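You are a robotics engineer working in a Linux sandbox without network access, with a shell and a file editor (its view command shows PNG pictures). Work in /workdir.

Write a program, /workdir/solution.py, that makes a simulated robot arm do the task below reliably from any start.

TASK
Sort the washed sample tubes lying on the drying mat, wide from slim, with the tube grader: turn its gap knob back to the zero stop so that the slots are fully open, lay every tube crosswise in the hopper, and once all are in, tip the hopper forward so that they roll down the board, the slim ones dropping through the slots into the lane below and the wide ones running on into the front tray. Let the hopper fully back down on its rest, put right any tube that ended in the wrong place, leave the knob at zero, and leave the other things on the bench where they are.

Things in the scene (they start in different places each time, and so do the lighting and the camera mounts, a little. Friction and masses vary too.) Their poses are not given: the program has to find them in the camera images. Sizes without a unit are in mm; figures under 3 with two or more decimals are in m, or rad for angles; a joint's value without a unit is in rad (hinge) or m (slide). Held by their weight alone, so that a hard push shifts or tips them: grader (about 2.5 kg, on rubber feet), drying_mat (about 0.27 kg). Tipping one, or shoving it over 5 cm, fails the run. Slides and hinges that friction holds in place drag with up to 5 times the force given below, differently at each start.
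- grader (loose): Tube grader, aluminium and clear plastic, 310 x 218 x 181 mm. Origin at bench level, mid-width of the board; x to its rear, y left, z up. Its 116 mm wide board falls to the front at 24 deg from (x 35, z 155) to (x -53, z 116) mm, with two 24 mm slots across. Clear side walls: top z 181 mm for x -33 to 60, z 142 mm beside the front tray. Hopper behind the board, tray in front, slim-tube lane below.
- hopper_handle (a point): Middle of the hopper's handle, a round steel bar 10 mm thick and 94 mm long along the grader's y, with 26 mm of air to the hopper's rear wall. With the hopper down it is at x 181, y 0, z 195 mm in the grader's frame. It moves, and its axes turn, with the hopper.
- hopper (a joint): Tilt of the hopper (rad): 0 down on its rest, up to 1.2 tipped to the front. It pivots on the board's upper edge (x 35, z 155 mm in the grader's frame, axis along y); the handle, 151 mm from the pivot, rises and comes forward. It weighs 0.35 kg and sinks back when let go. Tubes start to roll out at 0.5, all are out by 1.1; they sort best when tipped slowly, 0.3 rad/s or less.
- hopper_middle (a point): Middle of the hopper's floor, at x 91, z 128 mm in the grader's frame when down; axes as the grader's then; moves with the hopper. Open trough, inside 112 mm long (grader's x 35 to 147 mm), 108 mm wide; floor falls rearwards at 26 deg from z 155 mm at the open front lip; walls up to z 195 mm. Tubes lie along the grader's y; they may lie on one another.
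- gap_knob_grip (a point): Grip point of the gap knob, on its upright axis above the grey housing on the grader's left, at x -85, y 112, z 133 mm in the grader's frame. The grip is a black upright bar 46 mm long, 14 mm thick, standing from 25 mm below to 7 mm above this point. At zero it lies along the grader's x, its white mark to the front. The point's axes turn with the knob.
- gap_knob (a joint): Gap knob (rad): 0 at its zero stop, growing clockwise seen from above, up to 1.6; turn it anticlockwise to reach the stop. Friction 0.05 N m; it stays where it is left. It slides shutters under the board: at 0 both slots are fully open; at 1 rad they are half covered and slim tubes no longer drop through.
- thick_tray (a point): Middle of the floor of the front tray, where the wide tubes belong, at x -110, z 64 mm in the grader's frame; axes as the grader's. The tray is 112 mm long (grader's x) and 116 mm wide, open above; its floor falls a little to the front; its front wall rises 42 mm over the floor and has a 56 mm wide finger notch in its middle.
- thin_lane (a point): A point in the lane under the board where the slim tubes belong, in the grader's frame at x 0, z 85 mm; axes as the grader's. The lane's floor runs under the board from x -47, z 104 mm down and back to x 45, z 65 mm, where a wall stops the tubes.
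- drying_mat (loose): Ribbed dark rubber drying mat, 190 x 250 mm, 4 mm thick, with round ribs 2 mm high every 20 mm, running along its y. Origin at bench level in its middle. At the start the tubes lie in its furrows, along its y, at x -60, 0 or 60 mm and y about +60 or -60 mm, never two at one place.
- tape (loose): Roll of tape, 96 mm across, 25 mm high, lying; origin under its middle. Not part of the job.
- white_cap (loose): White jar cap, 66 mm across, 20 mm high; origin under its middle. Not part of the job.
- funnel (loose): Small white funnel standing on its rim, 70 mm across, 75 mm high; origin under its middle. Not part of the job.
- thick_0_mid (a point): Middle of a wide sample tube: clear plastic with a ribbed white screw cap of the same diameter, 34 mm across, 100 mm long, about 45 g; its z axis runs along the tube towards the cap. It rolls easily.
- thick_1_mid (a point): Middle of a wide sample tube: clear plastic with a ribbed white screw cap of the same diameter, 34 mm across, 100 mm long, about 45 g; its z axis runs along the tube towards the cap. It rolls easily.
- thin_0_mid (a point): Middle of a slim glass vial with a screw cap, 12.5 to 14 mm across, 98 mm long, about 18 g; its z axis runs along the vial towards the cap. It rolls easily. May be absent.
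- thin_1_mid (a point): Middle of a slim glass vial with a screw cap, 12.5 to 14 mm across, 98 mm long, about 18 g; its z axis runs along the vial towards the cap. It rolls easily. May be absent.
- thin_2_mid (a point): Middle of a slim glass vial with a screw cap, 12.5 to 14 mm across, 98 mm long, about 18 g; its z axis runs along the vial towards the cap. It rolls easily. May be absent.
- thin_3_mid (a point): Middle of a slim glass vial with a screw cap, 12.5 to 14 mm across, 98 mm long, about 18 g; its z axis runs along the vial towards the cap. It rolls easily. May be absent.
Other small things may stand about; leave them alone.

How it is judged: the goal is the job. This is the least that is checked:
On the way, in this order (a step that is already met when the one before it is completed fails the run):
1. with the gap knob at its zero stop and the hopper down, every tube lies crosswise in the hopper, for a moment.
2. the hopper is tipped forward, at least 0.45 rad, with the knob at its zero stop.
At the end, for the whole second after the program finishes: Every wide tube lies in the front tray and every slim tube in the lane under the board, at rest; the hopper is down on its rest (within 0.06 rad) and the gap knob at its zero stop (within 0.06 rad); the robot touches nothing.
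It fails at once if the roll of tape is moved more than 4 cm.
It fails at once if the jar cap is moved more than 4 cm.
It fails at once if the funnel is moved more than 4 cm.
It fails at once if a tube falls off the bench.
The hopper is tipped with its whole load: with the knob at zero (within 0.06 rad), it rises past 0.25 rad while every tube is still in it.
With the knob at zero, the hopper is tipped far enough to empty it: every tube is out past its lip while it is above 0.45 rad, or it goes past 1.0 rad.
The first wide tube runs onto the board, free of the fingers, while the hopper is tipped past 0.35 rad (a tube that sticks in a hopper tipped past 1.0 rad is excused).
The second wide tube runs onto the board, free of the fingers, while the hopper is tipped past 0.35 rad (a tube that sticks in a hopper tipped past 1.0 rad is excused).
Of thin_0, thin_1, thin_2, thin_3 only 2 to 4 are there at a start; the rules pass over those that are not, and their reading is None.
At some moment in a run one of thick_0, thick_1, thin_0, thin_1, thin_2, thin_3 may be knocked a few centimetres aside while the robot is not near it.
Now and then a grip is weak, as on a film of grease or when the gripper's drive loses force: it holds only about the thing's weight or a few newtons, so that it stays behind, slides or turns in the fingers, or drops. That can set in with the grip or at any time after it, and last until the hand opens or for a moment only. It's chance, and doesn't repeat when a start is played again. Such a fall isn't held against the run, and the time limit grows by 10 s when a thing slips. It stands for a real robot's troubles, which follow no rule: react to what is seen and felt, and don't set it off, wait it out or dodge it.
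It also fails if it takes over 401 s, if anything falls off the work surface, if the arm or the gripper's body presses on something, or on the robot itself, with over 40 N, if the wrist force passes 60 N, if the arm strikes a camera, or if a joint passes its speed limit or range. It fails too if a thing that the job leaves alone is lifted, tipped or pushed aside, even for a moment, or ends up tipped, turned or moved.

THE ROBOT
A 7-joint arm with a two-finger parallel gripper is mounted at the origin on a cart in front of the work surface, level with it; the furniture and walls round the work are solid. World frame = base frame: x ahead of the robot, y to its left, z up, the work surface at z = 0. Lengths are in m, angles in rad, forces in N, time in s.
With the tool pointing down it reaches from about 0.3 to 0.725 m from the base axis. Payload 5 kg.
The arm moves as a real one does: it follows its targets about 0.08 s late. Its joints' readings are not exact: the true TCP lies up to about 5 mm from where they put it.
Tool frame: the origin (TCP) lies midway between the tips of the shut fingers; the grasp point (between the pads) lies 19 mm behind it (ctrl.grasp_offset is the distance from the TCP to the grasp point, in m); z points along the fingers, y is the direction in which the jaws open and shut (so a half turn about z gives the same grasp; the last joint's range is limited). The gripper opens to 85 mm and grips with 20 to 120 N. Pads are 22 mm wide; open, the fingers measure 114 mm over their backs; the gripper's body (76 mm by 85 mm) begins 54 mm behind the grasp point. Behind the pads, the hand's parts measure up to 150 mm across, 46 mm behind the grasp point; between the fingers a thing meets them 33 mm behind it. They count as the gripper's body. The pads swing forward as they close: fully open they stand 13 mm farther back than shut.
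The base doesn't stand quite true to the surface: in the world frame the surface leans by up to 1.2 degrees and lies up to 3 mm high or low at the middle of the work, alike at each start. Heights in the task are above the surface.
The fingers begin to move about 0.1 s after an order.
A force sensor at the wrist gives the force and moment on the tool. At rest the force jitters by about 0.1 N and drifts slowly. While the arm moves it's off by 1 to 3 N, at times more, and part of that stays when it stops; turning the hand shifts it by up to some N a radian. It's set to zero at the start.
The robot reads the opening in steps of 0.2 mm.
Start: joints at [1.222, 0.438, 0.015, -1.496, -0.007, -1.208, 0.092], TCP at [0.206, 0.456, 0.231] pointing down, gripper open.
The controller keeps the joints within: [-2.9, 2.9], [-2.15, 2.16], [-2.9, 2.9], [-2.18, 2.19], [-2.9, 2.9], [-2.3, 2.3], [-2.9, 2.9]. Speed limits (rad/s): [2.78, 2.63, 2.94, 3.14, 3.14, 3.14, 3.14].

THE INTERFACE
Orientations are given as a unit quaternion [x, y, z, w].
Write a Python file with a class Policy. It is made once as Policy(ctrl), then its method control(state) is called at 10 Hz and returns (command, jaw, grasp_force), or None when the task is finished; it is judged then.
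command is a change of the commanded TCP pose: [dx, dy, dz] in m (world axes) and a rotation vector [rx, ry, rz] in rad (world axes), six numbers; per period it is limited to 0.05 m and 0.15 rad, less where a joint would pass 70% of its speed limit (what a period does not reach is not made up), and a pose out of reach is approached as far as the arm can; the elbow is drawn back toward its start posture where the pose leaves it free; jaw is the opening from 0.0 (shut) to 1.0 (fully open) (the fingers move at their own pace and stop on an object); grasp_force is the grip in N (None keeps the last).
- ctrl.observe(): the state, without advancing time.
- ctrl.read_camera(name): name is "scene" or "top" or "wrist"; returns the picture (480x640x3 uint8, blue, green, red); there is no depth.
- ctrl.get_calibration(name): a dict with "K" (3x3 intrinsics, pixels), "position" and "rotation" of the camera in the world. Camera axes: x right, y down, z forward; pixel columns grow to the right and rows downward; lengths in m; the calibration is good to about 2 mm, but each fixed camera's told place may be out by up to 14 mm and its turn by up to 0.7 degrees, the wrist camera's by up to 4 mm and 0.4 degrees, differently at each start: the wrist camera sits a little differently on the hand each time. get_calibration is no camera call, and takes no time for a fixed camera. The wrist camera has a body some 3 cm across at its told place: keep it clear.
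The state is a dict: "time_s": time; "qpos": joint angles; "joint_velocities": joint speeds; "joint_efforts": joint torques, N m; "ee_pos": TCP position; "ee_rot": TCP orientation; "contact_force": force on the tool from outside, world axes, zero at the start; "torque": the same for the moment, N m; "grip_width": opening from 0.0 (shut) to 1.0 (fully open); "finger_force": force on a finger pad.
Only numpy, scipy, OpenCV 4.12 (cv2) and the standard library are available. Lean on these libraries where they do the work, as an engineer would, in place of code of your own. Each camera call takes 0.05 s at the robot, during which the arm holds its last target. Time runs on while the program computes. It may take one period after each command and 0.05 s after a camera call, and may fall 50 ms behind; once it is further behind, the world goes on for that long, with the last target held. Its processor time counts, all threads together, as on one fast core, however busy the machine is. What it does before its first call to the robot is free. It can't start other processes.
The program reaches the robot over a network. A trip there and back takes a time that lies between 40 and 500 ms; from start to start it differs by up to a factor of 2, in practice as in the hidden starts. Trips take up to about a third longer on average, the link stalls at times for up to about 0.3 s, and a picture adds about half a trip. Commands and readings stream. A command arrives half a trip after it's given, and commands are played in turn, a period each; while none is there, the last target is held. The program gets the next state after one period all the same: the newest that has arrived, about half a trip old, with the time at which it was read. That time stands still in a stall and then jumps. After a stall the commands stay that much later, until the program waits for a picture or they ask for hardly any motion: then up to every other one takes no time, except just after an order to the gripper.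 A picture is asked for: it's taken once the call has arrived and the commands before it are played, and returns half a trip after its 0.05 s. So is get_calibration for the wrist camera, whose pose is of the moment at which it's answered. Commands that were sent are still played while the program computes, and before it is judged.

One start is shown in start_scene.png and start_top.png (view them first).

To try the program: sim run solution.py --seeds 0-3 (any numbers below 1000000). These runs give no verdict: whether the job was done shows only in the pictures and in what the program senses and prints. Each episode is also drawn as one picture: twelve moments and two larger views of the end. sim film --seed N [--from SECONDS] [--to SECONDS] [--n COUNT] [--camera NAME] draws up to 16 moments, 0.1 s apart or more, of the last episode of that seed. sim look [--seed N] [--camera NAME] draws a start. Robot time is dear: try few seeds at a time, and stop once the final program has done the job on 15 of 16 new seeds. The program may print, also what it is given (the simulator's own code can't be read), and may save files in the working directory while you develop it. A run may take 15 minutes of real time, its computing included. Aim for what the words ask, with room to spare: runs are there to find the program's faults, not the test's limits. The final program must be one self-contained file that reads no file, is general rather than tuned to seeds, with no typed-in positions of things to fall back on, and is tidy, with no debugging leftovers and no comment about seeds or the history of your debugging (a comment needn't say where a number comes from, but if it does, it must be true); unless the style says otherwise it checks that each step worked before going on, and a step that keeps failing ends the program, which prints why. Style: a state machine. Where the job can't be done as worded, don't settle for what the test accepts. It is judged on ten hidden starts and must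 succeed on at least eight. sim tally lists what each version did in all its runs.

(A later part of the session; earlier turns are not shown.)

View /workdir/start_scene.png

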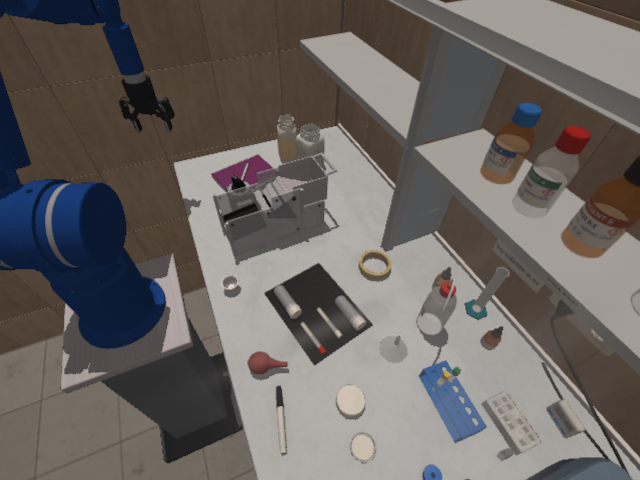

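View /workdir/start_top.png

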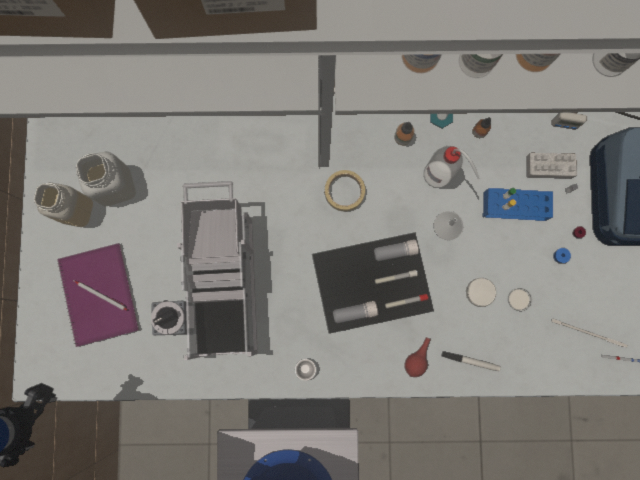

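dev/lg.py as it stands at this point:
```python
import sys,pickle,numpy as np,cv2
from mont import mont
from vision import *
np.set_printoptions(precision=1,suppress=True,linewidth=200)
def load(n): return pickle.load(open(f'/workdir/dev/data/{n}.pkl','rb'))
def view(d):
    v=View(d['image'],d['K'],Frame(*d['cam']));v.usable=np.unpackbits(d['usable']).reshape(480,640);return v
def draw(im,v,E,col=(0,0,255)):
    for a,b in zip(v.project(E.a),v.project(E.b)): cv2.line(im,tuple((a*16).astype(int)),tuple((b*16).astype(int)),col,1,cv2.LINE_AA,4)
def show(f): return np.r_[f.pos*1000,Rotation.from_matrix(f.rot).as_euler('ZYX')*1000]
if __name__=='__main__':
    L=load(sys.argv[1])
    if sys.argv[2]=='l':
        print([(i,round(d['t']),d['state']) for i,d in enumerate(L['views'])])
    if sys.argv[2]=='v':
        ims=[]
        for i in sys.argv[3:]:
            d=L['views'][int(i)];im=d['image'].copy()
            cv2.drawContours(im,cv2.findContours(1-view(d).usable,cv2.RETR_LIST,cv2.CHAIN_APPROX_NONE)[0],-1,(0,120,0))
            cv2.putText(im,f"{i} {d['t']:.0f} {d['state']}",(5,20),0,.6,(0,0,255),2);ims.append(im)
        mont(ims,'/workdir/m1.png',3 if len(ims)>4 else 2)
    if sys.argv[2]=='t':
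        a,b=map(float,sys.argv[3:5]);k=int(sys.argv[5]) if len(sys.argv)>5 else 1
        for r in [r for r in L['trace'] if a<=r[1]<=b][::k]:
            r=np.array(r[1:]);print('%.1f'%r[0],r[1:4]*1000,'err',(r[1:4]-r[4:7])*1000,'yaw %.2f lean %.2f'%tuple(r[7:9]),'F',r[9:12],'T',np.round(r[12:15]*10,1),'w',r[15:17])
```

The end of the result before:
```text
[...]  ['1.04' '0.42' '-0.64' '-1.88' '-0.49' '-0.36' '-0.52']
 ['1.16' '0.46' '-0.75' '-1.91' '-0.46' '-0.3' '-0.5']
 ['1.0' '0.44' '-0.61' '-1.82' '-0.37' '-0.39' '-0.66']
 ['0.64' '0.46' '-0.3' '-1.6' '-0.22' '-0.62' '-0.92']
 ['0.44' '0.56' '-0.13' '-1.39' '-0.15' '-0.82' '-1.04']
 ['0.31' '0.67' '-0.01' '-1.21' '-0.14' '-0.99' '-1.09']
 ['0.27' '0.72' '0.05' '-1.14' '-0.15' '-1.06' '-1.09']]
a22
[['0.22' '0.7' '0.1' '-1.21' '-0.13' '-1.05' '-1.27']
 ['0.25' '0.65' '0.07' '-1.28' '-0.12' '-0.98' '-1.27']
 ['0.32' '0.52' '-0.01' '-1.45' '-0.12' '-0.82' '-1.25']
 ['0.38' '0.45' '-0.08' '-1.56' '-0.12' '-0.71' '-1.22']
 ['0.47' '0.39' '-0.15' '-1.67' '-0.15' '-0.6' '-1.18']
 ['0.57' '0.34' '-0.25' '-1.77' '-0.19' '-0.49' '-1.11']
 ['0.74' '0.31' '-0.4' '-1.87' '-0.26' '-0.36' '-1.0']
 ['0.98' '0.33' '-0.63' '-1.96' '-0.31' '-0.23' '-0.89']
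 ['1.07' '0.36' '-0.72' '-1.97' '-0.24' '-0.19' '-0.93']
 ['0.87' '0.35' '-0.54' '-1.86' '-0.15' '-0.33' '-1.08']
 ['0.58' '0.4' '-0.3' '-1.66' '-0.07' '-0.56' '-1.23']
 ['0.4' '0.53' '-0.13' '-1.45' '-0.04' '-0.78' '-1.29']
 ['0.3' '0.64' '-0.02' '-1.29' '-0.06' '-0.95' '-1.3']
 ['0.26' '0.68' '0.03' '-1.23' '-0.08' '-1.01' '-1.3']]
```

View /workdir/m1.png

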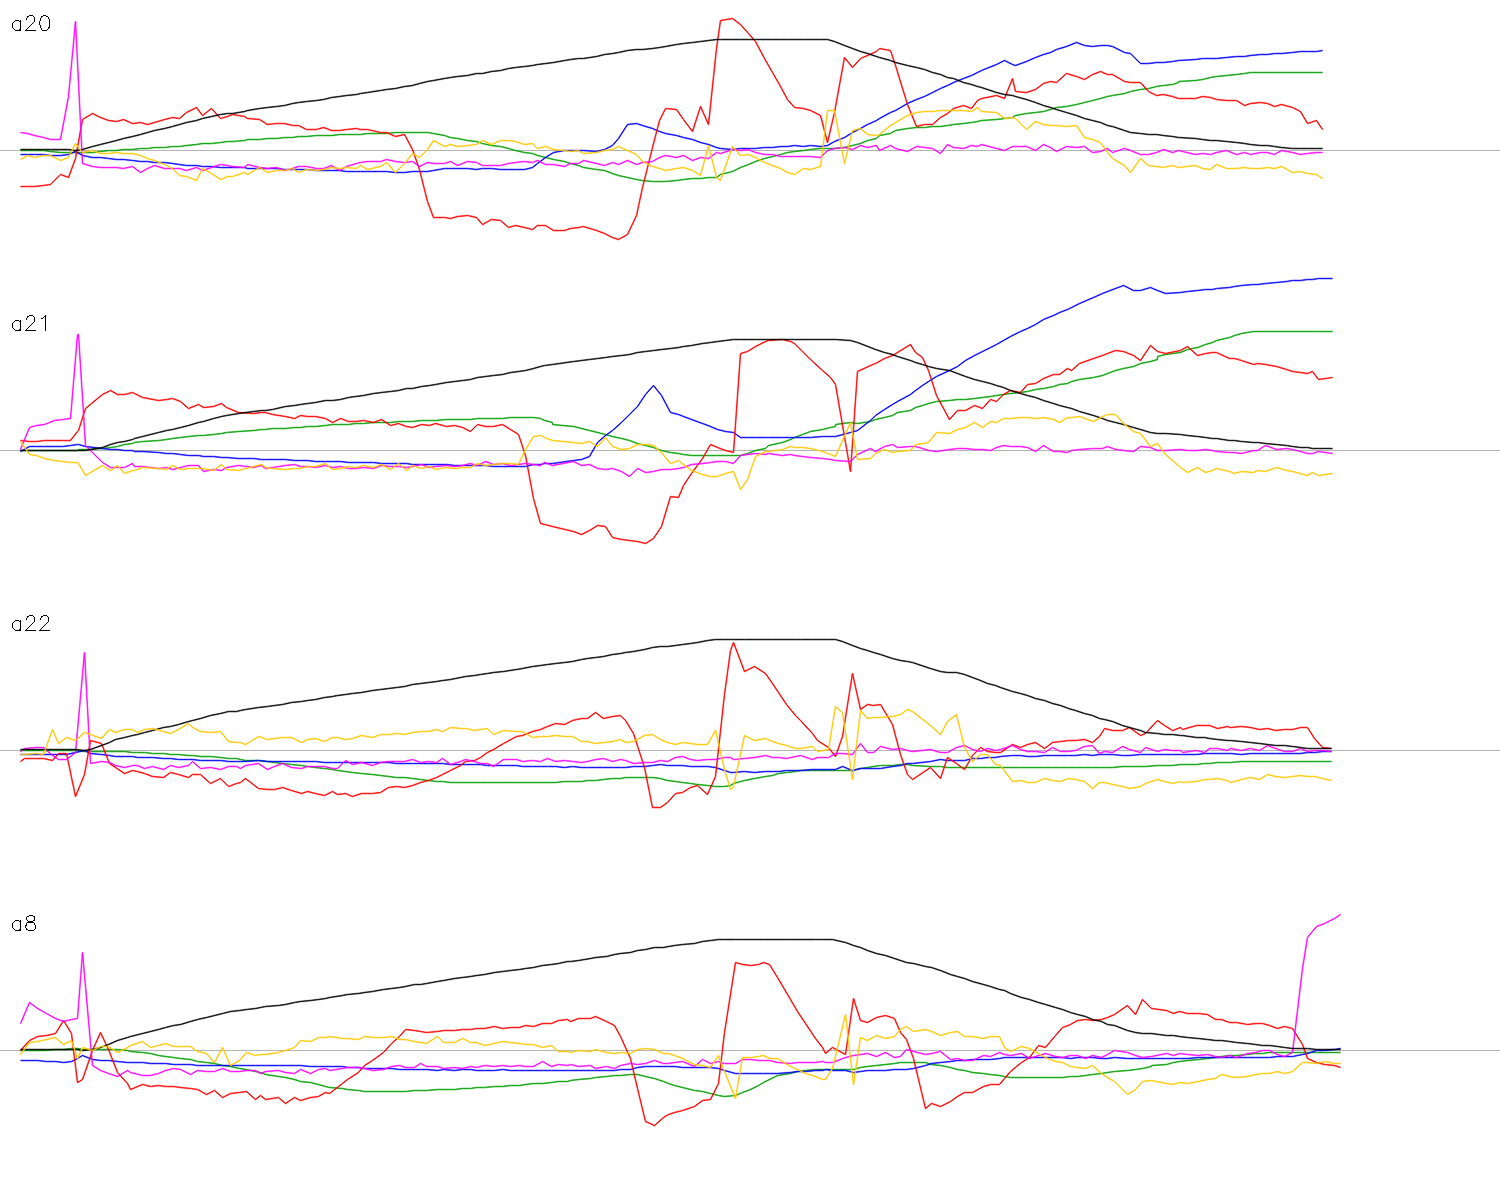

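```bash
cd /workdir/dev; cat > kin.py <<'E'
from lg import *
def fk(q,d):
    R=np.eye(3);p=np.zeros(3);ax=[];org=[]
    for i,(a,l) in enumerate(zip('zyzyzyz',(d[0],0,d[1],0,d[2],0,d[3]))):
        s=SG[i]; e=R[:,2] if a=='z' else R[:,1]
        ax.append(s*e);org.append(p.copy())
        R=R@turn(a,s*q[i]); p=p+R[:,2]*l
    J=np.array([np.r_[np.cross(a,p-o),a] for a,o in zip(ax,org)]).T
    return p,R,J
SG=[1,1,1,-1,1,-1,1]
L=load('a21');A=np.array([r[1:] for r in L['trace']])[::15]
r=least_squares(lambda d:np.ravel([fk(a[17:24],d)[0]-a[1:4] for a in A]),[.3,.4,.4,.3]);D=r.x
if __name__=='__main__':
    print(D*1e3,np.abs(r.fun).max()*1e3)
    np.set_printoptions(precision=2)
    q0=A[0,17:24]
    for n in ('a21','a22'):
      L=load(n);T=np.array([r[1:] for r in L['trace'] if r[0]=='TIP_HOPPER']);T=T[T[:,15]<10];G=Frame(*[d for d in L['views'] if d['t']<T[0,0]][-1]['grader'])
      for l1 in (.5,.3,.2,.1,0):
        q=T[0,17:24].copy();R0=fk(q,D)[1];out=[]
        for th in np.arange(0,1.1,.012):
            lean=.2+l1*th;bar=PIVOT+turn('y',-th)@(HANDLE-PIVOT);P=G(bar+.013*np.array([np.sin(lean),0,-np.cos(lean)]))
            Rt=Rotation.from_rotvec(-G.rot[:,1]*(lean-.2)).as_matrix()@R0
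            for it in range(3):
                p,R,J=fk(q,D);Ji=np.linalg.pinv(J)
                q=q+Ji@np.r_[P-p,Rotation.from_matrix(Rt@R.T).as_rotvec()]+(it==0)*.15*(np.eye(7)-Ji@J)@(q0-q)
            out.append(q)
        print(n,l1);print(np.array(out)[[0,10,20,35,50,65,80,91]].T)
E
python3 kin.py
```

```text
[333.1 452.7 320.5 393.8] 72.59270821517322
a21 0.5
[[ 0.18  0.21  0.24  0.3   0.39  0.52  0.69  0.85]
 [ 0.74  0.67  0.6   0.5   0.4   0.32  0.24  0.2 ]
 [ 0.1   0.06  0.03 -0.01 -0.08 -0.17 -0.3  -0.4 ]
 [-1.12 -1.22 -1.31 -1.46 -1.61 -1.75 -1.9  -2.  ]
 [-0.15 -0.15 -0.17 -0.21 -0.28 -0.39 -0.59 -0.82]
 [-1.1  -1.02 -0.94 -0.81 -0.7  -0.58 -0.48 -0.44]
 [-1.15 -1.14 -1.11 -1.05 -0.95 -0.8  -0.56 -0.29]]
a21 0.3
[[ 0.18  0.21  0.23  0.27  0.32  0.39  0.48  0.57]
 [ 0.74  0.69  0.63  0.55  0.46  0.38  0.3   0.25]
 [ 0.1   0.06  0.04  0.01 -0.03 -0.08 -0.14 -0.19]
 [-1.12 -1.18 -1.24 -1.34 -1.44 -1.55 -1.67 -1.75]
 [-0.15 -0.14 -0.14 -0.15 -0.17 -0.2  -0.26 -0.32]
 [-1.1  -1.06 -1.02 -0.96 -0.89 -0.82 -0.75 -0.7 ]
 [-1.15 -1.15 -1.14 -1.11 -1.07 -1.02 -0.94 -0.86]]
a21 0.2
[[ 0.18  0.2   0.22  0.25  0.29  0.35  0.41  0.48]
 [ 0.74  0.7   0.65  0.58  0.5   0.42  0.35  0.3 ]
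 [ 0.1   0.06  0.05  0.02 -0.01 -0.05 -0.1  -0.14]
 [-1.12 -1.16 -1.2  -1.27 -1.35 -1.45 -1.54 -1.62]
 [-0.15 -0.13 -0.13 -0.13 -0.14 -0.15 -0.17 -0.19]
 [-1.1  -1.09 -1.07 -1.03 -1.   -0.95 -0.9  -0.86]
 [-1.15 -1.16 -1.15 -1.14 -1.12 -1.09 -1.05 -1.  ]]
a21 0.1
[[ 0.18  0.2   0.21  0.24  0.27  0.31  0.35  0.4 ]
 [ 0.74  0.7   0.67  0.61  0.54  0.47  0.41  0.36]
 [ 0.1   0.07  0.05  0.03  0.   -0.03 -0.06 -0.09]
 [-1.12 -1.13 -1.16 -1.2  -1.26 -1.33 -1.41 -1.48]
 [-0.15 -0.13 -0.12 -0.12 -0.11 -0.11 -0.11 -0.11]
 [-1.1  -1.11 -1.11 -1.11 -1.1  -1.08 -1.05 -1.03]
 [-1.15 -1.16 -1.16 -1.16 -1.15 -1.13 -1.12 -1.1 ]]
a21 0
[[ 0.18  0.2   0.21  0.22  0.24  0.27  0.3   0.33]
 [ 0.74  0.71  0.69  0.64  0.59  0.53  0.47  0.43]
 [ 0.1   0.07  0.05  0.04  0.02 -0.   -0.03 -0.05]
 [-1.12 -1.11 -1.12 -1.13 -1.17 -1.21 -1.28 -1.33]
 [-0.15 -0.13 -0.11 -0.1  -0.09 -0.08 -0.07 -0.06]
 [-1.1  -1.13 -1.16 -1.19 -1.2  -1.21 -1.21 -1.2 ]
 [-1.15 -1.17 -1.17 -1.18 -1.17 -1.17 -1.16 -1.15]]
a22 0.5
[[ 0.15  0.15  0.16  0.19  0.24  0.32  0.47  0.67]
 [ 0.71  0.64  0.57  0.46  0.36  0.26  0.18  0.12]
 [ 0.11  0.11  0.1   0.08  0.03 -0.04 -0.17 -0.34]
 [-1.19 -1.29 -1.39 -1.53 -1.68 -1.84 -1.99 -2.11]
 [-0.12 -0.14 -0.15 -0.17 -0.2  -0.26 -0.41 -0.68]
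 [-1.05 -0.97 -0.88 -0.75 -0.62 -0.48 -0.34 -0.26]
 [-1.34 -1.32 -1.3  -1.26 -1.21 -1.13 -0.95 -0.67]]
a22 0.3
[[ 0.15  0.15  0.16  0.18  0.21  0.27  0.35  0.42]
 [ 0.71  0.66  0.6   0.51  0.42  0.34  0.25  0.19]
 [ 0.11  0.12  0.11  0.08  0.04 -0.01 -0.08 -0.14]
 [-1.19 -1.25 -1.31 -1.41 -1.52 -1.63 -1.75 -1.84]
 [-0.12 -0.13 -0.13 -0.13 -0.12 -0.12 -0.14 -0.16]
 [-1.05 -1.01 -0.97 -0.91 -0.83 -0.76 -0.67 -0.61]
 [-1.34 -1.32 -1.32 -1.31 -1.3  -1.28 -1.25 -1.21]]
a22 0.2
[[ 0.15  0.15  0.16  0.18  0.2   0.25  0.31  0.36]
 [ 0.71  0.66  0.62  0.54  0.46  0.38  0.3   0.24]
 [ 0.11  0.12  0.11  0.08  0.05  0.   -0.06 -0.11]
 [-1.19 -1.23 -1.27 -1.34 -1.43 -1.52 -1.62 -1.7 ]
 [-0.12 -0.13 -0.13 -0.11 -0.1  -0.09 -0.08 -0.09]
 [-1.05 -1.04 -1.02 -0.98 -0.94 -0.89 -0.84 -0.79]
 [-1.34 -1.33 -1.33 -1.33 -1.32 -1.32 -1.32 -1.3 ]]
a22 0.1
[[ 0.15  0.15  0.16  0.17  0.19  0.22  0.27  0.31]
 [ 0.71  0.67  0.64  0.57  0.5   0.43  0.36  0.31]
 [ 0.11  0.12  0.11  0.09  0.06  0.02 -0.03 -0.07]
 [-1.19 -1.21 -1.23 -1.28 -1.34 -1.41 -1.49 -1.55]
 [-0.12 -0.13 -0.12 -0.1  -0.09 -0.07 -0.05 -0.05]
 [-1.05 -1.06 -1.06 -1.06 -1.05 -1.03 -1.   -0.98]
 [-1.34 -1.33 -1.33 -1.34 -1.34 -1.35 -1.35 -1.35]]
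a22 0
[[ 0.15  0.15  0.15  0.17  0.18  0.2   0.23  0.26]
 [ 0.71  0.68  0.65  0.61  0.55  0.49  0.43  0.39]
 [ 0.11  0.12  0.11  0.09  0.07  0.04  0.   -0.03]
 [-1.19 -1.19 -1.19 -1.2  -1.24 -1.29 -1.35 -1.4 ]
 [-0.12 -0.12 -0.11 -0.09 -0.08 -0.06 -0.04 -0.03]
 [-1.05 -1.08 -1.11 -1.14 -1.16 -1.17 -1.16 -1.15]
 [-1.34 -1.34 -1.34 -1.35 -1.36 -1.36 -1.37 -1.37]]
```

```bash
cd /workdir/dev; python3 lg.py a22 t 61.5 71 2;  python3 lg.py a22 t 113.5 116.5 1; python3 lg.py a22 l; python3 lg.py a22 v 10 11 12 13 ; python3 lg.py nk2 t 174 189 3;  python3 lg.py nk2 t 205 215 3; cd ..; sim film --seed 1 --from 210 --n 8 --camera wrist
```

View /workdir/m1.png

View /workdir/pics/part_12_1.png

```text
61.5 [ 460.1 -242.8   14. ] err [-0.3  0.3  0.2] yaw 1.69 lean 0.02 F [ 0.4 -0.2  0.5] T [0.1 0.3 0. ] w [45.  0.]
61.7 [ 460.1 -242.8   14. ] err [-0.2  0.3  0.2] yaw 1.69 lean 0.02 F [ 0.2 -0.1  0.6] T [0.  0.2 0.1] w [45.  0.]
61.9 [ 460.1 -242.8   14. ] err [-0.2  0.3  0.2] yaw 1.69 lean 0.02 F [ 0.2 -0.1  0.8] T [ 0.   0.1 -0.1] w [45.  0.]
62.1 [ 460.1 -242.8   14. ] err [-0.2  0.3  0.2] yaw 1.69 lean 0.02 F [ 0.2 -0.1  0.6] T [-0.1  0.1 -0.1] w [36.8  0. ]
62.3 [ 460.1 -242.8   14. ] err [-0.3  0.3  0.2] yaw 1.69 lean 0.02 F [-1.9  1.6 10.7] T [ 3.2  3.9 -0.1] w [32.4 39.6]
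63.1 [ 460.1 -242.8   14. ] err [-0.2  0.4 -2. ] yaw 1.69 lean 0.02 F [-3.  -1.8 11. ] T [-3.8  5.8  0.2] w [32.4 39.6]
63.3 [ 460.1 -242.8   14. ] err [  0.2   0.5 -17.1] yaw 1.69 lean 0.02 F [-3.  -1.8 11. ] T [-3.6  5.8  0.2] w [32.4 39.6]
63.5 [ 460.1 -242.8   14. ] err [  0.5   0.7 -34.5] yaw 1.69 lean 0.02 F [-2.8 -1.7 10.9] T [-3.7  5.8  0.2] w [32.4 39.6]
63.7 [ 456.5 -240.6   23.6] err [ -2.7   3.1 -40. ] yaw 1.69 lean 0.02 F [-0.8  0.2 -0.7] T [0.2 0.6 0.2] w [32.4 39.7]
63.9 [ 460.5 -242.1   48. ] err [  1.    1.  -18.3] yaw 1.69 lean 0.02 F [ 0.7  0.5 -0.7] T [0.  0.2 0.1] w [32.4 39.7]
64.1 [ 460.6 -243.    60.6] err [ -4.2  -9.2 -13.1] yaw 1.69 lean 0.02 F [ 0.8 -0.4 -0. ] T [-0.   0.3  0. ] w [32.4 39.7]
64.2 [ 459.6 -242.8   65.3] err [-19.8 -34.6 -28.9] yaw 1.68 lean 0.02 F [ 0.7 -0.6 -0. ] T [ 0.   0.2 -0.1] w [32.4 39.7]
64.5 [ 460.8 -238.3   68.9] err [-38.1 -64.4 -52.7] yaw 1.67 lean 0.02 F [ 0.1 -0.  -0.4] T [-0.2  0.5 -0. ] w [32.4 39.7]
64.7 [ 474.4 -215.2   87.8] err [-44.4 -76.2 -61.7] yaw 1.66 lean 0.01 F [ 0.6 -2.6  1.6] T [-0.3  0.3  0.2] w [32.4 39.7]
64.9 [ 487.8 -192.5  106.9] err [-50.9 -88.4 -70.5] yaw 1.64 lean 0.01 F [ 1.5  0.5 -0.3] T [-0.1  0.1  0. ] w [32.4 39.7]
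65.0 [ 502.7 -166.9  129.8] err [-55.5 -97.8 -75.1] yaw 1.63 lean 0.00 F [-2.4 -0.1 -1. ] T [0.1 0.  0.1] w [32.4 39.7]
65.3 [ 531.9 -116.3  172.1] err [-41.7 -85.  -55.2] yaw 1.62 lean 0.00 F [-0.3  0.   0.6] T [0.  0.  0.1] w [32.4 39.7]
65.5 [544.  -94.1 189.4] err [ -35.  -106.7  -48.2] yaw 1.62 lean 0.00 F [ 0.1  1.8 -1.3] T [-0.2  0.6 -0. ] w [32.4 39.7]
65.7 [568.8 -49.6 226.2] err [  -6.7 -109.3  -11.2] yaw 1.62 lean 0.00 F [ 1.4 -1.9 -0.9] T [-0.2 -0.2 -0.1] w [32.4 39.7]
65.9 [579.2  -8.4 243.4] err [  13.7 -108.5   13.4] yaw 1.62 lean 0.00 F [ 0.7 -0.5  1.1] T [-0.2 -0.   0. ] w [32.4 39.7]
66.1 [579.1  40.3 246.1] err [ 22.3 -80.7  23.6] yaw 1.62 lean 0.00 F [-1.8  0.3  0.3] T [ 0.1 -0.   0. ] w [32.4 39.7]
66.2 [576.2  63.8 245.2] err [ 21.5 -61.3  24.4] yaw 1.62 lean 0.00 F [-0.8 -0.2 -0.3] T [ 0.4 -0.4 -0. ] w [32.4 39.7]
66.5 [560.3 112.8 228.8] err [  5.6 -12.3   8. ] yaw 1.62 lean 0.00 F [-0.3  1.2 -1.3] T [0.5 0.  0.1] w [32.4 39.7]
66.7 [555.  123.4 223.1] err [ 0.3 -1.7  2.3] yaw 1.62 lean 0.00 F [-0.3 -0.  -0.4] T [ 0.4  0.  -0.2] w [32.4 39.7]
66.9 [555.2 125.  222.2] err [ 0.5 -0.   1.5] yaw 1.62 lean 0.00 F [ 0.3 -0.1 -0.3] T [-0.  -0.   0.1] w [32.4 39.7]
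67.1 [555.  125.1 221.9] err [0.3 0.1 1.1] yaw 1.62 lean 0.00 F [-0.  -0.2  0. ] T [0.1 0.1 0.1] w [32.4 39.7]
67.9 [555.1 125.2 221.8] err [0.3 0.1 2. ] yaw 1.62 lean 0.00 F [ 0.1 -0.1 -0. ] T [0.2 0.1 0. ] w [32.4 39.7]
68.1 [555.1 125.2 221.8] err [ 0.4 -0.   8.7] yaw 1.62 lean 0.00 F [ 0.1 -0.1 -0. ] T [ 0.1 -0.   0.1] w [32.4 39.7]
68.3 [555.4 125.4 221.6] err [ 0.8 -0.1 16.2] yaw 1.62 lean 0.00 F [-0.1 -0.4  0. ] T [ 0.2 -0.  -0. ] w [32.4 39.7]
68.5 [555.4 126.7 216.9] err [ 0.8  1.  19.1] yaw 1.62 lean 0.00 F [ 0.6  0.3 -0.6] T [ 0.1  0.  -0.1] w [32.4 39.7]
68.7 [554.9 127.9 210.1] err [ 0.3  2.  20. ] yaw 1.62 lean 0.00 F [ 0.1  0.3 -0. ] T [ 0.   0.1 -0.1] w [32.4 39.7]
68.9 [554.9 127.2 201.3] err [ 0.4  1.3 12.9] yaw 1.62 lean 0.00 F [-1.5  0.6  6.9] T [5.9 3.3 0.6] w [32.4 40.6]
69.1 [555.2 126.4 194.9] err [ 0.6  0.9 -8.6] yaw 1.62 lean 0.00 F [ 1.5 -4.9  7.3] T [-6.7  0.1 -0.1] w [32.4 41.4]
69.3 [554.8 125.9 187.3] err [  0.1   0.8 -31.3] yaw 1.62 lean 0.00 F [ 2.9 -4.6  6.6] T [-5.8 -5.  -1.5] w [32.4 42.7]
69.5 [552.5 125.  190.1] err [ -2.3  -0.1 -30.7] yaw 1.62 lean 0.00 F [ 0.3 -0.  -1.6] T [ 0.2  0.1 -0.2] w [32.4 41.8]
69.7 [553.6 124.5 205.3] err [ -1.1  -0.6 -15.5] yaw 1.62 lean 0.00 F [-0.2  0.5 -0.7] T [ 0.1 -0.   0.1] w [32.4 41.8]
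69.9 [555.3 126.3 222.1] err [0.6 1.3 1.3] yaw 1.62 lean 0.00 F [ 0.   0.  -0.4] T [0.  0.  0.1] w [32.4 41.8]
70.1 [555.1 125.3 222. ] err [ 0.4  0.2 -0.9] yaw 1.62 lean 0.00 F [-0.1 -0.4 -0.4] T [-0.   0.2  0.2] w [32.4 41.8]
70.3 [555.  124.9 222. ] err [  0.3  -0.1 -15.9] yaw 1.62 lean 0.00 F [-0.2 -0.6  0. ] T [0.2 0.2 0.1] w [32.4 41.8]
70.5 [555.  124.9 222. ] err [  0.2  -0.1 -30.8] yaw 1.62 lean 0.00 F [ 0.1 -0.6 -0.1] T [-0.1 -0.   0.1] w [32.4 41.8]
70.7 [553.9 125.2 225.7] err [ -0.5   1.  -29.2] yaw 1.62 lean 0.00 F [-0.   0.1 -0.4] T [ 0.1  0.1 -0. ] w [32.4 41.8]
70.9 [554.8 126.6 245.7] err [ 5.8 14.  -8.4] yaw 1.62 lean 0.00 F [ 0.  -0.6  0.8] T [0.  0.2 0.1] w [32.4 41.8]
113.5 [ 520.1 -239.2    9.2] err [-0.3  0.1  0.1] yaw 1.73 lean 0.02 F [ 0.1 -0.4  0.5] T [0.1 0.1 0. ] w [28.4  0. ]
113.6 [ 520.1 -239.2    9.2] err [-0.3  0.1  0.1] yaw 1.73 lean 0.02 F [ 0.2 -0.4  0.7] T [0.1 0.2 0.1] w [15.7  0. ]
113.7 [ 520.1 -239.2    9.2] err [-0.2  0.1  0.1] yaw 1.73 lean 0.02 F [-1.3  1.3  9.1] T [ 3.3  2.9 -0.2] w [10.4 41.9]
113.8 [ 520.1 -239.3    9.2] err [-0.3  0.1  0.1] yaw 1.73 lean 0.02 F [-1.1  1.3  9.4] T [ 3.   2.9 -0.1] w [10.4 41.9]
113.9 [ 520.1 -239.2    9.2] err [-0.3  0.1  0.1] yaw 1.73 lean 0.02 F [ 0.2 -0.2  0.7] T [-0.1  0.3  0.1] w [11.7 11.7]
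114.0 [ 520.1 -239.2    9.2] err [-0.3  0.1  0.1] yaw 1.73 lean 0.02 F [ 0.2 -0.2  0.7] T [0.1 0.4 0.2] w [12.4  0.4]
114.1 [ 520.2 -239.1    9.2] err [-0.2  0.2  0.1] yaw 1.73 lean 0.02 F [ 0.3 -0.   0.9] T [ 0.   0.3 -0. ] w [12.4  0.4]
114.2 [ 520.3 -238.8    9.2] err [-0.1  0.5  0.1] yaw 1.73 lean 0.02 F [ 0.2 -0.2  0.7] T [-0.1  0.2  0.2] w [12.4  0.4]
114.9 [ 520.4 -238.6    9.2] err [ 0.1  0.7 -2.4] yaw 1.73 lean 0.02 F [ 0.2 -0.4  0.6] T [-0.1  0.3 -0. ] w [12.4  0.4]
115.0 [ 520.4 -238.6    9.2] err [ 0.2  0.8 -9.7] yaw 1.73 lean 0.02 F [ 0.1 -0.3  0.5] T [-0.2  0.3  0.1] w [12.4  0.4]
115.0 [ 520.4 -238.6    9.2] err [  0.4   0.9 -19.4] yaw 1.73 lean 0.02 F [ 0.2 -0.3  0.5] T [-0.1  0.3  0. ] w [12.4  0.4]
115.2 [ 520.4 -238.7    9.2] err [  0.6   1.  -29.2] yaw 1.73 lean 0.02 F [ 0.1 -0.2  0.5] T [0.1 0.3 0.2] w [12.4  0.4]
115.3 [ 520.5 -238.7    9.5] err [  1.    1.  -38.6] yaw 1.73 lean 0.02 F [-0.5 -0.1 -0.4] T [ 0.1  0.4 -0.1] w [12.4  0.4]
115.4 [ 518.8 -238.3   15.4] err [ -0.6   1.5 -40.1] yaw 1.73 lean 0.02 F [ 0.3 -0.1  0.1] T [-0.1  0.2  0.1] w [11.8  0. ]
115.5 [ 517.5 -238.2   26.2] err [ -1.8   1.6 -31.7] yaw 1.73 lean 0.02 F [ 0.4 -1.1  0.1] T [0.  0.5 0.2] w [0.5 0. ]
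115.6 [ 518.6 -239.1   39.3] err [ -0.8   0.7 -19.4] yaw 1.73 lean 0.02 F [0.4 0.3 0.3] T [0.1 0.  0. ] w [0. 0.]
115.7 [ 519.8 -240.    50.1] err [  0.5  -0.2 -11.7] yaw 1.73 lean 0.02 F [-1.1  0.5  0.8] T [ 0.1  0.1 -0. ] w [0. 0.]
115.8 [ 520.2 -240.1   57. ] err [  0.9  -0.3 -12.1] yaw 1.73 lean 0.02 F [-0.1 -0.2  0.5] T [-0.1  0.2  0.1] w [0. 0.]
115.9 [ 520.1 -240.    59.9] err [  0.7  -0.2 -21.5] yaw 1.73 lean 0.02 F [ 0.  -0.2  0.4] T [0.1 0.3 0.2] w [0. 0.]
116.0 [ 519.  -240.3   60. ] err [ -0.3  -0.5 -38. ] yaw 1.73 lean 0.02 F [ 0.5 -0.9  0.4] T [-0.1  0.3  0. ] w [0. 0.]
116.1 [ 518.2 -239.7   60.9] err [ -1.2   0.1 -56. ] yaw 1.73 lean 0.02 F [-0.2 -0.  -0.6] T [-0.   0.2 -0. ] w [0. 0.]
116.2 [ 517.9 -239.    65.4] err [ -1.4   0.8 -71.2] yaw 1.73 lean 0.02 F [-1.8  0.4 -0.7] T [ 0.1  0.4 -0.1] w [0. 0.]
116.3 [ 518.1 -239.    74.2] err [ -1.3   0.9 -82.1] yaw 1.73 lean 0.02 F [-1.9  0.9 -0.5] T [0.1 0.5 0.2] w [0. 0.]
116.4 [ 519.4 -239.6   87.6] err [  0.    0.2 -88.4] yaw 1.73 lean 0.02 F [-0.2  0.5  0.7] T [-0.1  0.2 -0. ] w [0. 0.]
116.5 [ 518.9 -239.5  104.1] err [ -0.5   0.3 -90.8] yaw 1.73 lean 0.02 F [ 0.9 -0.8  0.7] T [0.1 0.2 0. ] w [0. 0.]
[(0, 0, 'SURVEY'), (1, 6, 'FIND_GRADER'), (2, 10, 'CHECK_KNOB'), (3, 23, 'CHECK_KNOB'), (4, 28, 'VIEW_EMPTY'), (5, 31, 'CHOOSE_TUBE'), (6, 34, 'AIM'), (7, 39, 'TAKE_TUBE'), (8, 44, 'LOAD_TUBE'), (9, 51, 'CHECK_LOAD'), (10, 54, 'CHOOSE_TUBE'), (11, 57, 'AIM'), (12, 63, 'TAKE_TUBE'), (13, 68, 'LOAD_TUBE'), (14, 84, 'CHOOSE_TUBE'), (15, 87, 'AIM'), (16, 92, 'TAKE_TUBE'), (17, 97, 'LOAD_TUBE'), (18, 103, 'CHECK_LOAD'), (19, 106, 'CHOOSE_TUBE'), (20, 109, 'AIM'), (21, 115, 'TAKE_TUBE'), (22, 119, 'CHOOSE_TUBE'), (23, 122, 'AIM'), (24, 127, 'TAKE_TUBE'), (25, 132, 'LOAD_TUBE'), (26, 138, 'CHECK_LOAD'), (27, 141, 'CHOOSE_TUBE'), (28, 144, 'AIM'), (29, 149, 'TAKE_TUBE'), (30, 154, 'LOAD_TUBE'), (31, 161, 'CHECK_LOAD'), (32, 164, 'CHOOSE_TUBE'), (33, 191, 'INSPECT'), (34, 194, 'INSPECT')]
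174.0 [373.  165.7  84.9] err [0.  0.4 1.5] yaw 1.71 lean 0.16 F [0.3 0.3 0.9] T [-0.  1.  0.] w [75.  0.]
174.3 [373.1 165.8  84.3] err [0.  0.4 1.5] yaw 1.71 lean 0.16 F [0.1 0.5 0.6] T [-0.   0.9 -0. ] w [75.  0.]
174.7 [373.2 165.9  83.7] err [0.  0.5 1.5] yaw 1.71 lean 0.16 F [0.3 0.5 0.5] T [-0.2  1.   0. ] w [75.  0.]
175.0 [373.3 165.9  83.1] err [0.  0.6 1.4] yaw 1.71 lean 0.16 F [0.1 0.5 0.3] T [-0.2  1.  -0.1] w [75.  0.]
175.2 [373.4 166.   82.6] err [0.  0.7 1.5] yaw 1.71 lean 0.16 F [0.1 1.  0.5] T [-0.2  1.   0. ] w [75.  0.]
175.6 [373.4 166.2  82. ] err [0.  0.7 1.5] yaw 1.71 lean 0.16 F [0.2 0.9 0.4] T [0.  1.1 0.1] w [75.  0.]
175.8 [373.5 166.3  81.5] err [0.  0.8 1.5] yaw 1.71 lean 0.16 F [0.3 1.  0.1] T [-0.1  1.1 -0. ] w [75.  0.]
176.1 [373.6 166.4  80.9] err [0.  0.9 1.6] yaw 1.71 lean 0.16 F [-0.1  0.8  0.1] T [-0.   1.1 -0. ] w [75.  0.]
176.4 [374.  165.8  80.3] err [0.3 0.4 1.5] yaw 1.71 lean 0.16 F [0.1 0.5 0.4] T [-0.1  1.  -0.1] w [75.  0.]
176.7 [374.1 165.9  79.7] err [0.3 0.4 1.6] yaw 1.71 lean 0.16 F [-0.   0.6  0.7] T [0.1 1.1 0. ] w [75.  0.]
176.9 [374.2 165.9  79.4] err [0.3 0.4 1.9] yaw 1.71 lean 0.16 F [0.2 0.5 0.7] T [ 0.   1.  -0.1] w [75.  0.]
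177.3 [374.3 166.1  78.7] err [0.3 0.6 1.7] yaw 1.71 lean 0.16 F [0.6 0.8 0.4] T [-0.   0.9  0.1] w [75.  0.]
177.6 [374.6 165.7  78. ] err [0.6 0.2 1.6] yaw 1.71 lean 0.16 F [0.2 0.5 0.1] T [0.  1.1 0. ] w [75.  0.]
177.9 [374.7 165.8  77.5] err [0.6 0.3 1.7] yaw 1.71 lean 0.16 F [0.1 0.4 0.3] T [-0.1  0.9  0.1] w [75.  0.]
178.3 [374.8 166.   76.9] err [0.6 0.4 1.7] yaw 1.71 lean 0.16 F [0.1 0.5 0.4] T [-0.2  1.   0. ] w [75.  0.]
178.5 [374.9 166.   76.4] err [0.6 0.4 1.8] yaw 1.71 lean 0.16 F [0.5 0.4 0.5] T [0.1 0.8 0. ] w [75.  0.]
178.8 [374.3 165.6  75.5] err [-0.2 -0.   1.4] yaw 1.71 lean 0.16 F [-0.2 -0.   0.3] T [-0.   1.1  0.1] w [75.  0.]
179.1 [374.6 165.2  74.9] err [ 0.  -0.4  1.5] yaw 1.71 lean 0.16 F [0.1 0.  0.4] T [-0.1  1.   0. ] w [75.  0.]
179.5 [374.7 165.3  74.3] err [ 0.1 -0.4  1.4] yaw 1.71 lean 0.16 F [0.2 0.3 0.1] T [-0.3  1.1  0.1] w [75.  0.]
179.8 [374.8 165.4  73.8] err [ 0.1 -0.3  1.5] yaw 1.71 lean 0.16 F [0.2 0.5 0.2] T [-0.2  0.9  0.1] w [75.  0.]
180.1 [374.9 165.4  73.2] err [ 0.1 -0.3  1.5] yaw 1.71 lean 0.16 F [ 0.5  0.4 -0. ] T [-0.3  1.   0. ] w [75.  0.]
180.3 [375.2 165.1  72.7] err [ 0.3 -0.6  1.6] yaw 1.71 lean 0.16 F [ 0.7  0.2 -0.1] T [-0.2  1.  -0.1] w [75.  0.]
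180.7 [374.9 166.2  71.8] err [-0.1  0.4  1.3] yaw 1.71 lean 0.16 F [0.5 0.6 0.6] T [-0.1  0.9 -0.1] w [75.  0.]
180.9 [375.1 166.3  71.4] err [-0.   0.5  1.4] yaw 1.71 lean 0.16 F [-0.1  0.5  0.6] T [ 0.1  1.2 -0. ] w [75.  0.]
181.2 [375.2 166.3  70.8] err [0.1 0.6 0.9] yaw 1.71 lean 0.16 F [0.4 0.4 0.6] T [-0.   1.2  0.1] w [75.  0.]
181.5 [375.1 166.4  70.4] err [0.  0.6 0.5] yaw 1.71 lean 0.16 F [0.2 0.5 0.6] T [ 0.   0.9 -0.1] w [75.  0.]
181.8 [375.2 166.1  70.4] err [0.1 0.3 0.4] yaw 1.71 lean 0.16 F [-2.7  0.4 11. ] T [-0.1  6.8 -0.1] w [69.4  5.8]
182.1 [375.3 166.1  70.5] err [0.2 0.3 0.5] yaw 1.71 lean 0.16 F [-7.1 -0.1 38.8] T [-2.2 16.9 -0. ] w [66.8 33.2]
182.4 [375.3 166.1  70.5] err [ 0.8  0.4 -3.2] yaw 1.71 lean 0.16 F [-6.8  0.4 38.9] T [-1.4 16.5 -0.1] w [66.8 33.4]
182.8 [375.3 166.1  70.5] err [ 1.7  0.7 -8.9] yaw 1.71 lean 0.16 F [-6.8  0.2 39. ] T [-1.1 16.5 -0.1] w [66.8 33.6]
183.1 [373.5 165.8  71.8] err [  0.8   0.5 -13.2] yaw 1.71 lean 0.16 F [ 1.8  0.6 -0.1] T [-0.2 -1.8  0.7] w [66.5 23. ]
183.4 [372.4 165.   81.7] err [ 0.6 -0.  -9. ] yaw 1.71 lean 0.16 F [-2.2 -0.1  6.6] T [-2.8  4.2  0.3] w [64.1 20.5]
183.6 [371.8 165.4  87.6] err [ 0.8  0.5 -8.3] yaw 1.71 lean 0.16 F [-3.1 -1.7 14.9] T [-3.1  3.2  1.5] w [58.8 19.1]
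183.9 [370.5 165.2  93.4] err [-0.4  0.4 -2.9] yaw 1.71 lean 0.16 F [-8.8 -0.7 22.7] T [-1.5 11.7 -0.1] w [49.5 19.2]
184.2 [369.1 164.9  96.5] err [-1.8  0.   0.1] yaw 1.71 lean 0.16 F [-17.9  -0.6  35.5] T [-0.4 26.2 -1.4] w [38.4 22.1]
184.6 [369.1 164.9  96.6] err [-1.8  0.   0.3] yaw 1.71 lean 0.16 F [-19.3  -0.6  42.6] T [-0.1 25.8 -0.7] w [36.4 24.8]
184.8 [369.1 164.9  96.6] err [-1.8 -0.   0.3] yaw 1.71 lean 0.16 F [-19.3  -0.6  42.4] T [-0.2 25.7 -0.6] w [36.4 24.8]
185.1 [369.1 164.9  96.7] err [-1.8  0.   0.3] yaw 1.71 lean 0.16 F [-19.3  -0.7  42.5] T [-0.1 25.7 -0.7] w [36.4 24.8]
185.5 [369.1 164.9  96.6] err [-1.8  0.   0.3] yaw 1.71 lean 0.16 F [-19.4  -0.7  42.5] T [-0.  25.7 -0.7] w [36.4 24.8]
185.7 [369.1 164.8  96.6] err [-1.8 -0.   0.3] yaw 1.71 lean 0.16 F [-19.4  -0.7  42.4] T [-0.2 25.8 -0.5] w [36.4 24.8]
186.1 [369.1 164.9  96.7] err [-1.8 -0.   0.3] yaw 1.71 lean 0.16 F [-19.4  -0.6  42.5] T [-0.1 25.7 -0.8] w [36.4 24.8]
186.3 [369.1 164.9  96.6] err [-1.5  0.1 -1.6] yaw 1.71 lean 0.16 F [-19.2  -0.6  42.5] T [-0.2 25.8 -0.7] w [36.4 24.8]
186.6 [369.1 164.9  96.7] err [  1.7   0.8 -21.9] yaw 1.71 lean 0.16 F [-19.3  -0.7  42.6] T [-0.2 25.8 -0.6] w [36.4 24.8]
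187.0 [367.8 164.2 106.3] err [  1.6   0.4 -20.3] yaw 1.71 lean 0.16 F [1.  0.4 1.1] T [-0.   1.3  0. ] w [1.5 0. ]
187.2 [367.3 165.1 126.5] err [  1.2   1.3 -21.2] yaw 1.71 lean 0.16 F [-0.   0.4  0.9] T [0.  0.9 0.1] w [0. 0.]
187.6 [365.1 163.2 131.8] err [ -1.1  -0.6 -66.2] yaw 1.71 lean 0.16 F [ 0.7  1.1 -0.1] T [-0.1  1.1  0.1] w [0. 0.]
187.9 [365.9 163.4 172.4] err [ -0.2  -0.4 -59. ] yaw 1.71 lean 0.16 F [0.9 1.  2. ] T [ 0.   1.  -0.1] w [0. 0.]
188.2 [367.1 164.3 221.5] err [  0.8   1.1 -13.4] yaw 1.71 lean 0.16 F [ 0.5 -0.5  0.6] T [-0.1  0.7 -0. ] w [0. 0.]
188.5 [366.3 162.6 235.6] err [-6.5 19.8  3.7] yaw 1.71 lean 0.10 F [ 0.3  0.7 -0.2] T [-0.3  1.1 -0. ] w [0. 0.]
188.8 [368.5 157.4 237.6] err [-13.6  44.2  10.1] yaw 1.71 lean 0.01 F [1.3 0.9 1.4] T [ 0.1  1.1 -0.1] w [31.9  0. ]
205.0 [376.  165.8  83.7] err [-0.2  0.1  1.3] yaw 1.71 lean 0.16 F [0.9 0.4 0.1] T [-0.1  1.1 -0. ] w [75.  0.]
205.3 [376.2 166.   83.2] err [-0.   0.2  1.4] yaw 1.71 lean 0.16 F [0.9 0.7 0.2] T [-0.1  1.2 -0.1] w [75.  0.]
205.6 [376.5 166.2  82.7] err [0.2 0.4 1.5] yaw 1.71 lean 0.16 F [0.5 0.7 0.1] T [-0.2  0.9  0. ] w [75.  0.]
205.9 [376.3 165.7  82. ] err [-0.1 -0.1  1.4] yaw 1.71 lean 0.16 F [ 0.1  0.5 -0.1] T [-0.5  1.3  0.1] w [75.  0.]
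206.2 [376.5 165.8  81.5] err [ 0.  -0.1  1.5] yaw 1.71 lean 0.16 F [ 0.1  0.9 -0. ] T [-0.1  0.9  0.1] w [75.  0.]
206.5 [376.7 165.9  80.9] err [0.1 0.1 1.5] yaw 1.71 lean 0.16 F [0.6 0.4 0.1] T [-0.3  1.1 -0.1] w [75.  0.]
206.8 [377.  166.1  80.4] err [0.3 0.2 1.5] yaw 1.71 lean 0.16 F [0.8 0.3 0. ] T [-0.1  1.  -0.2] w [75.  0.]
207.1 [377.2 166.3  79.8] err [0.4 0.4 1.6] yaw 1.71 lean 0.16 F [0.3 0.7 0.2] T [-0.2  1.1 -0. ] w [75.  0.]
207.4 [377.1 166.2  79.2] err [0.2 0.3 1.6] yaw 1.71 lean 0.16 F [ 0.4  0.3 -0.3] T [-0.1  1.1 -0.1] w [75.  0.]
207.7 [377.2 165.8  78.6] err [ 0.3 -0.2  1.6] yaw 1.71 lean 0.16 F [0.7 0.5 0.1] T [ 0.   1.1 -0.1] w [75.  0.]
208.0 [377.5 166.   78.2] err [0.5 0.  1.7] yaw 1.71 lean 0.16 F [0.9 0.4 0.1] T [-0.2  1.  -0.1] w [75.  0.]
208.3 [377.5 166.   77.5] err [ 0.4 -0.   1.6] yaw 1.71 lean 0.16 F [1.3 1.1 0.3] T [-0.3  0.9 -0.1] w [75.  0.]
208.6 [377.3 165.8  76.8] err [ 0.  -0.2  1.5] yaw 1.71 lean 0.16 F [0.6 0.9 0.1] T [-0.2  0.9  0. ] w [75.  0.]
208.9 [377.6 165.5  76. ] err [ 0.2 -0.6  1.3] yaw 1.71 lean 0.16 F [0.9 0.9 0.1] T [-0.1  1.  -0.1] w [75.  0.]
209.2 [377.3 165.2  75.5] err [-0.2 -0.8  1.3] yaw 1.71 lean 0.16 F [0.4 0.6 0.2] T [-0.1  1.   0. ] w [75.  0.]
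209.5 [377.2 166.5  74.8] err [-0.3  0.4  1.3] yaw 1.71 lean 0.16 F [0.7 0.7 0.3] T [-0.2  1.1 -0.1] w [75.  0.]
209.8 [377.4 166.6  74.3] err [-0.2  0.5  1.3] yaw 1.71 lean 0.16 F [ 0.6  0.4 -0. ] T [-0.   0.9 -0.1] w [75.  0.]
210.1 [377.6 166.8  73.7] err [-0.1  0.6  1.3] yaw 1.71 lean 0.16 F [0.7 0.6 0.7] T [-0.   1.  -0.1] w [75.  0.]
210.4 [377.9 166.3  73.1] err [0.  0.1 1.3] yaw 1.71 lean 0.16 F [1.1 1.3 0.3] T [ 0.1  0.9 -0.1] w [75.  0.]
210.7 [377.7 166.2  72.5] err [-0.2  0.1  1.3] yaw 1.71 lean 0.16 F [0.8 0.8 0.7] T [ 0.   1.1 -0.1] w [75.  0.]
211.0 [378.  166.4  72. ] err [-0.   0.2  1.4] yaw 1.71 lean 0.16 F [0.4 1.  0.4] T [-0.   1.  -0.1] w [75.  0.]
211.3 [378.3 166.6  71.6] err [0.2 0.4 1.1] yaw 1.71 lean 0.16 F [0.4 0.7 0.5] T [-0.   1.  -0.1] w [75.  0.]
211.6 [378.6 166.2  71.1] err [0.6 0.1 0.6] yaw 1.71 lean 0.16 F [0.5 0.8 0.1] T [-0.2  1.  -0.2] w [75.  0.]
211.9 [378.5 166.3  71. ] err [0.5 0.1 0.6] yaw 1.71 lean 0.16 F [ 0.3  0.8 -0. ] T [-0.2  1.  -0.1] w [71.6  0. ]
212.2 [378.6 166.3  71.1] err [0.5 0.1 0.6] yaw 1.71 lean 0.16 F [-5.6 -1.7 35.8] T [-4.7 15.  -0.1] w [67.  32.5]
212.5 [378.6 166.3  71.1] err [ 1.2  0.2 -3.1] yaw 1.71 lean 0.16 F [-5.6 -1.4 35.7] T [-4.2 15.1 -0.2] w [67.  32.5]
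212.8 [378.6 166.3  71.1] err [ 2.1  0.4 -8.8] yaw 1.71 lean 0.16 F [-5.6 -1.1 35.7] T [-3.6 15.2 -0.4] w [67.  32.5]
213.1 [376.1 166.1  72.4] err [  0.5   0.4 -13.1] yaw 1.71 lean 0.16 F [ 1.1 -0.2  0.2] T [-1.   0.2 -0.4] w [66.7 22.4]
picture: /workdir/pics/part_12_1.png
```

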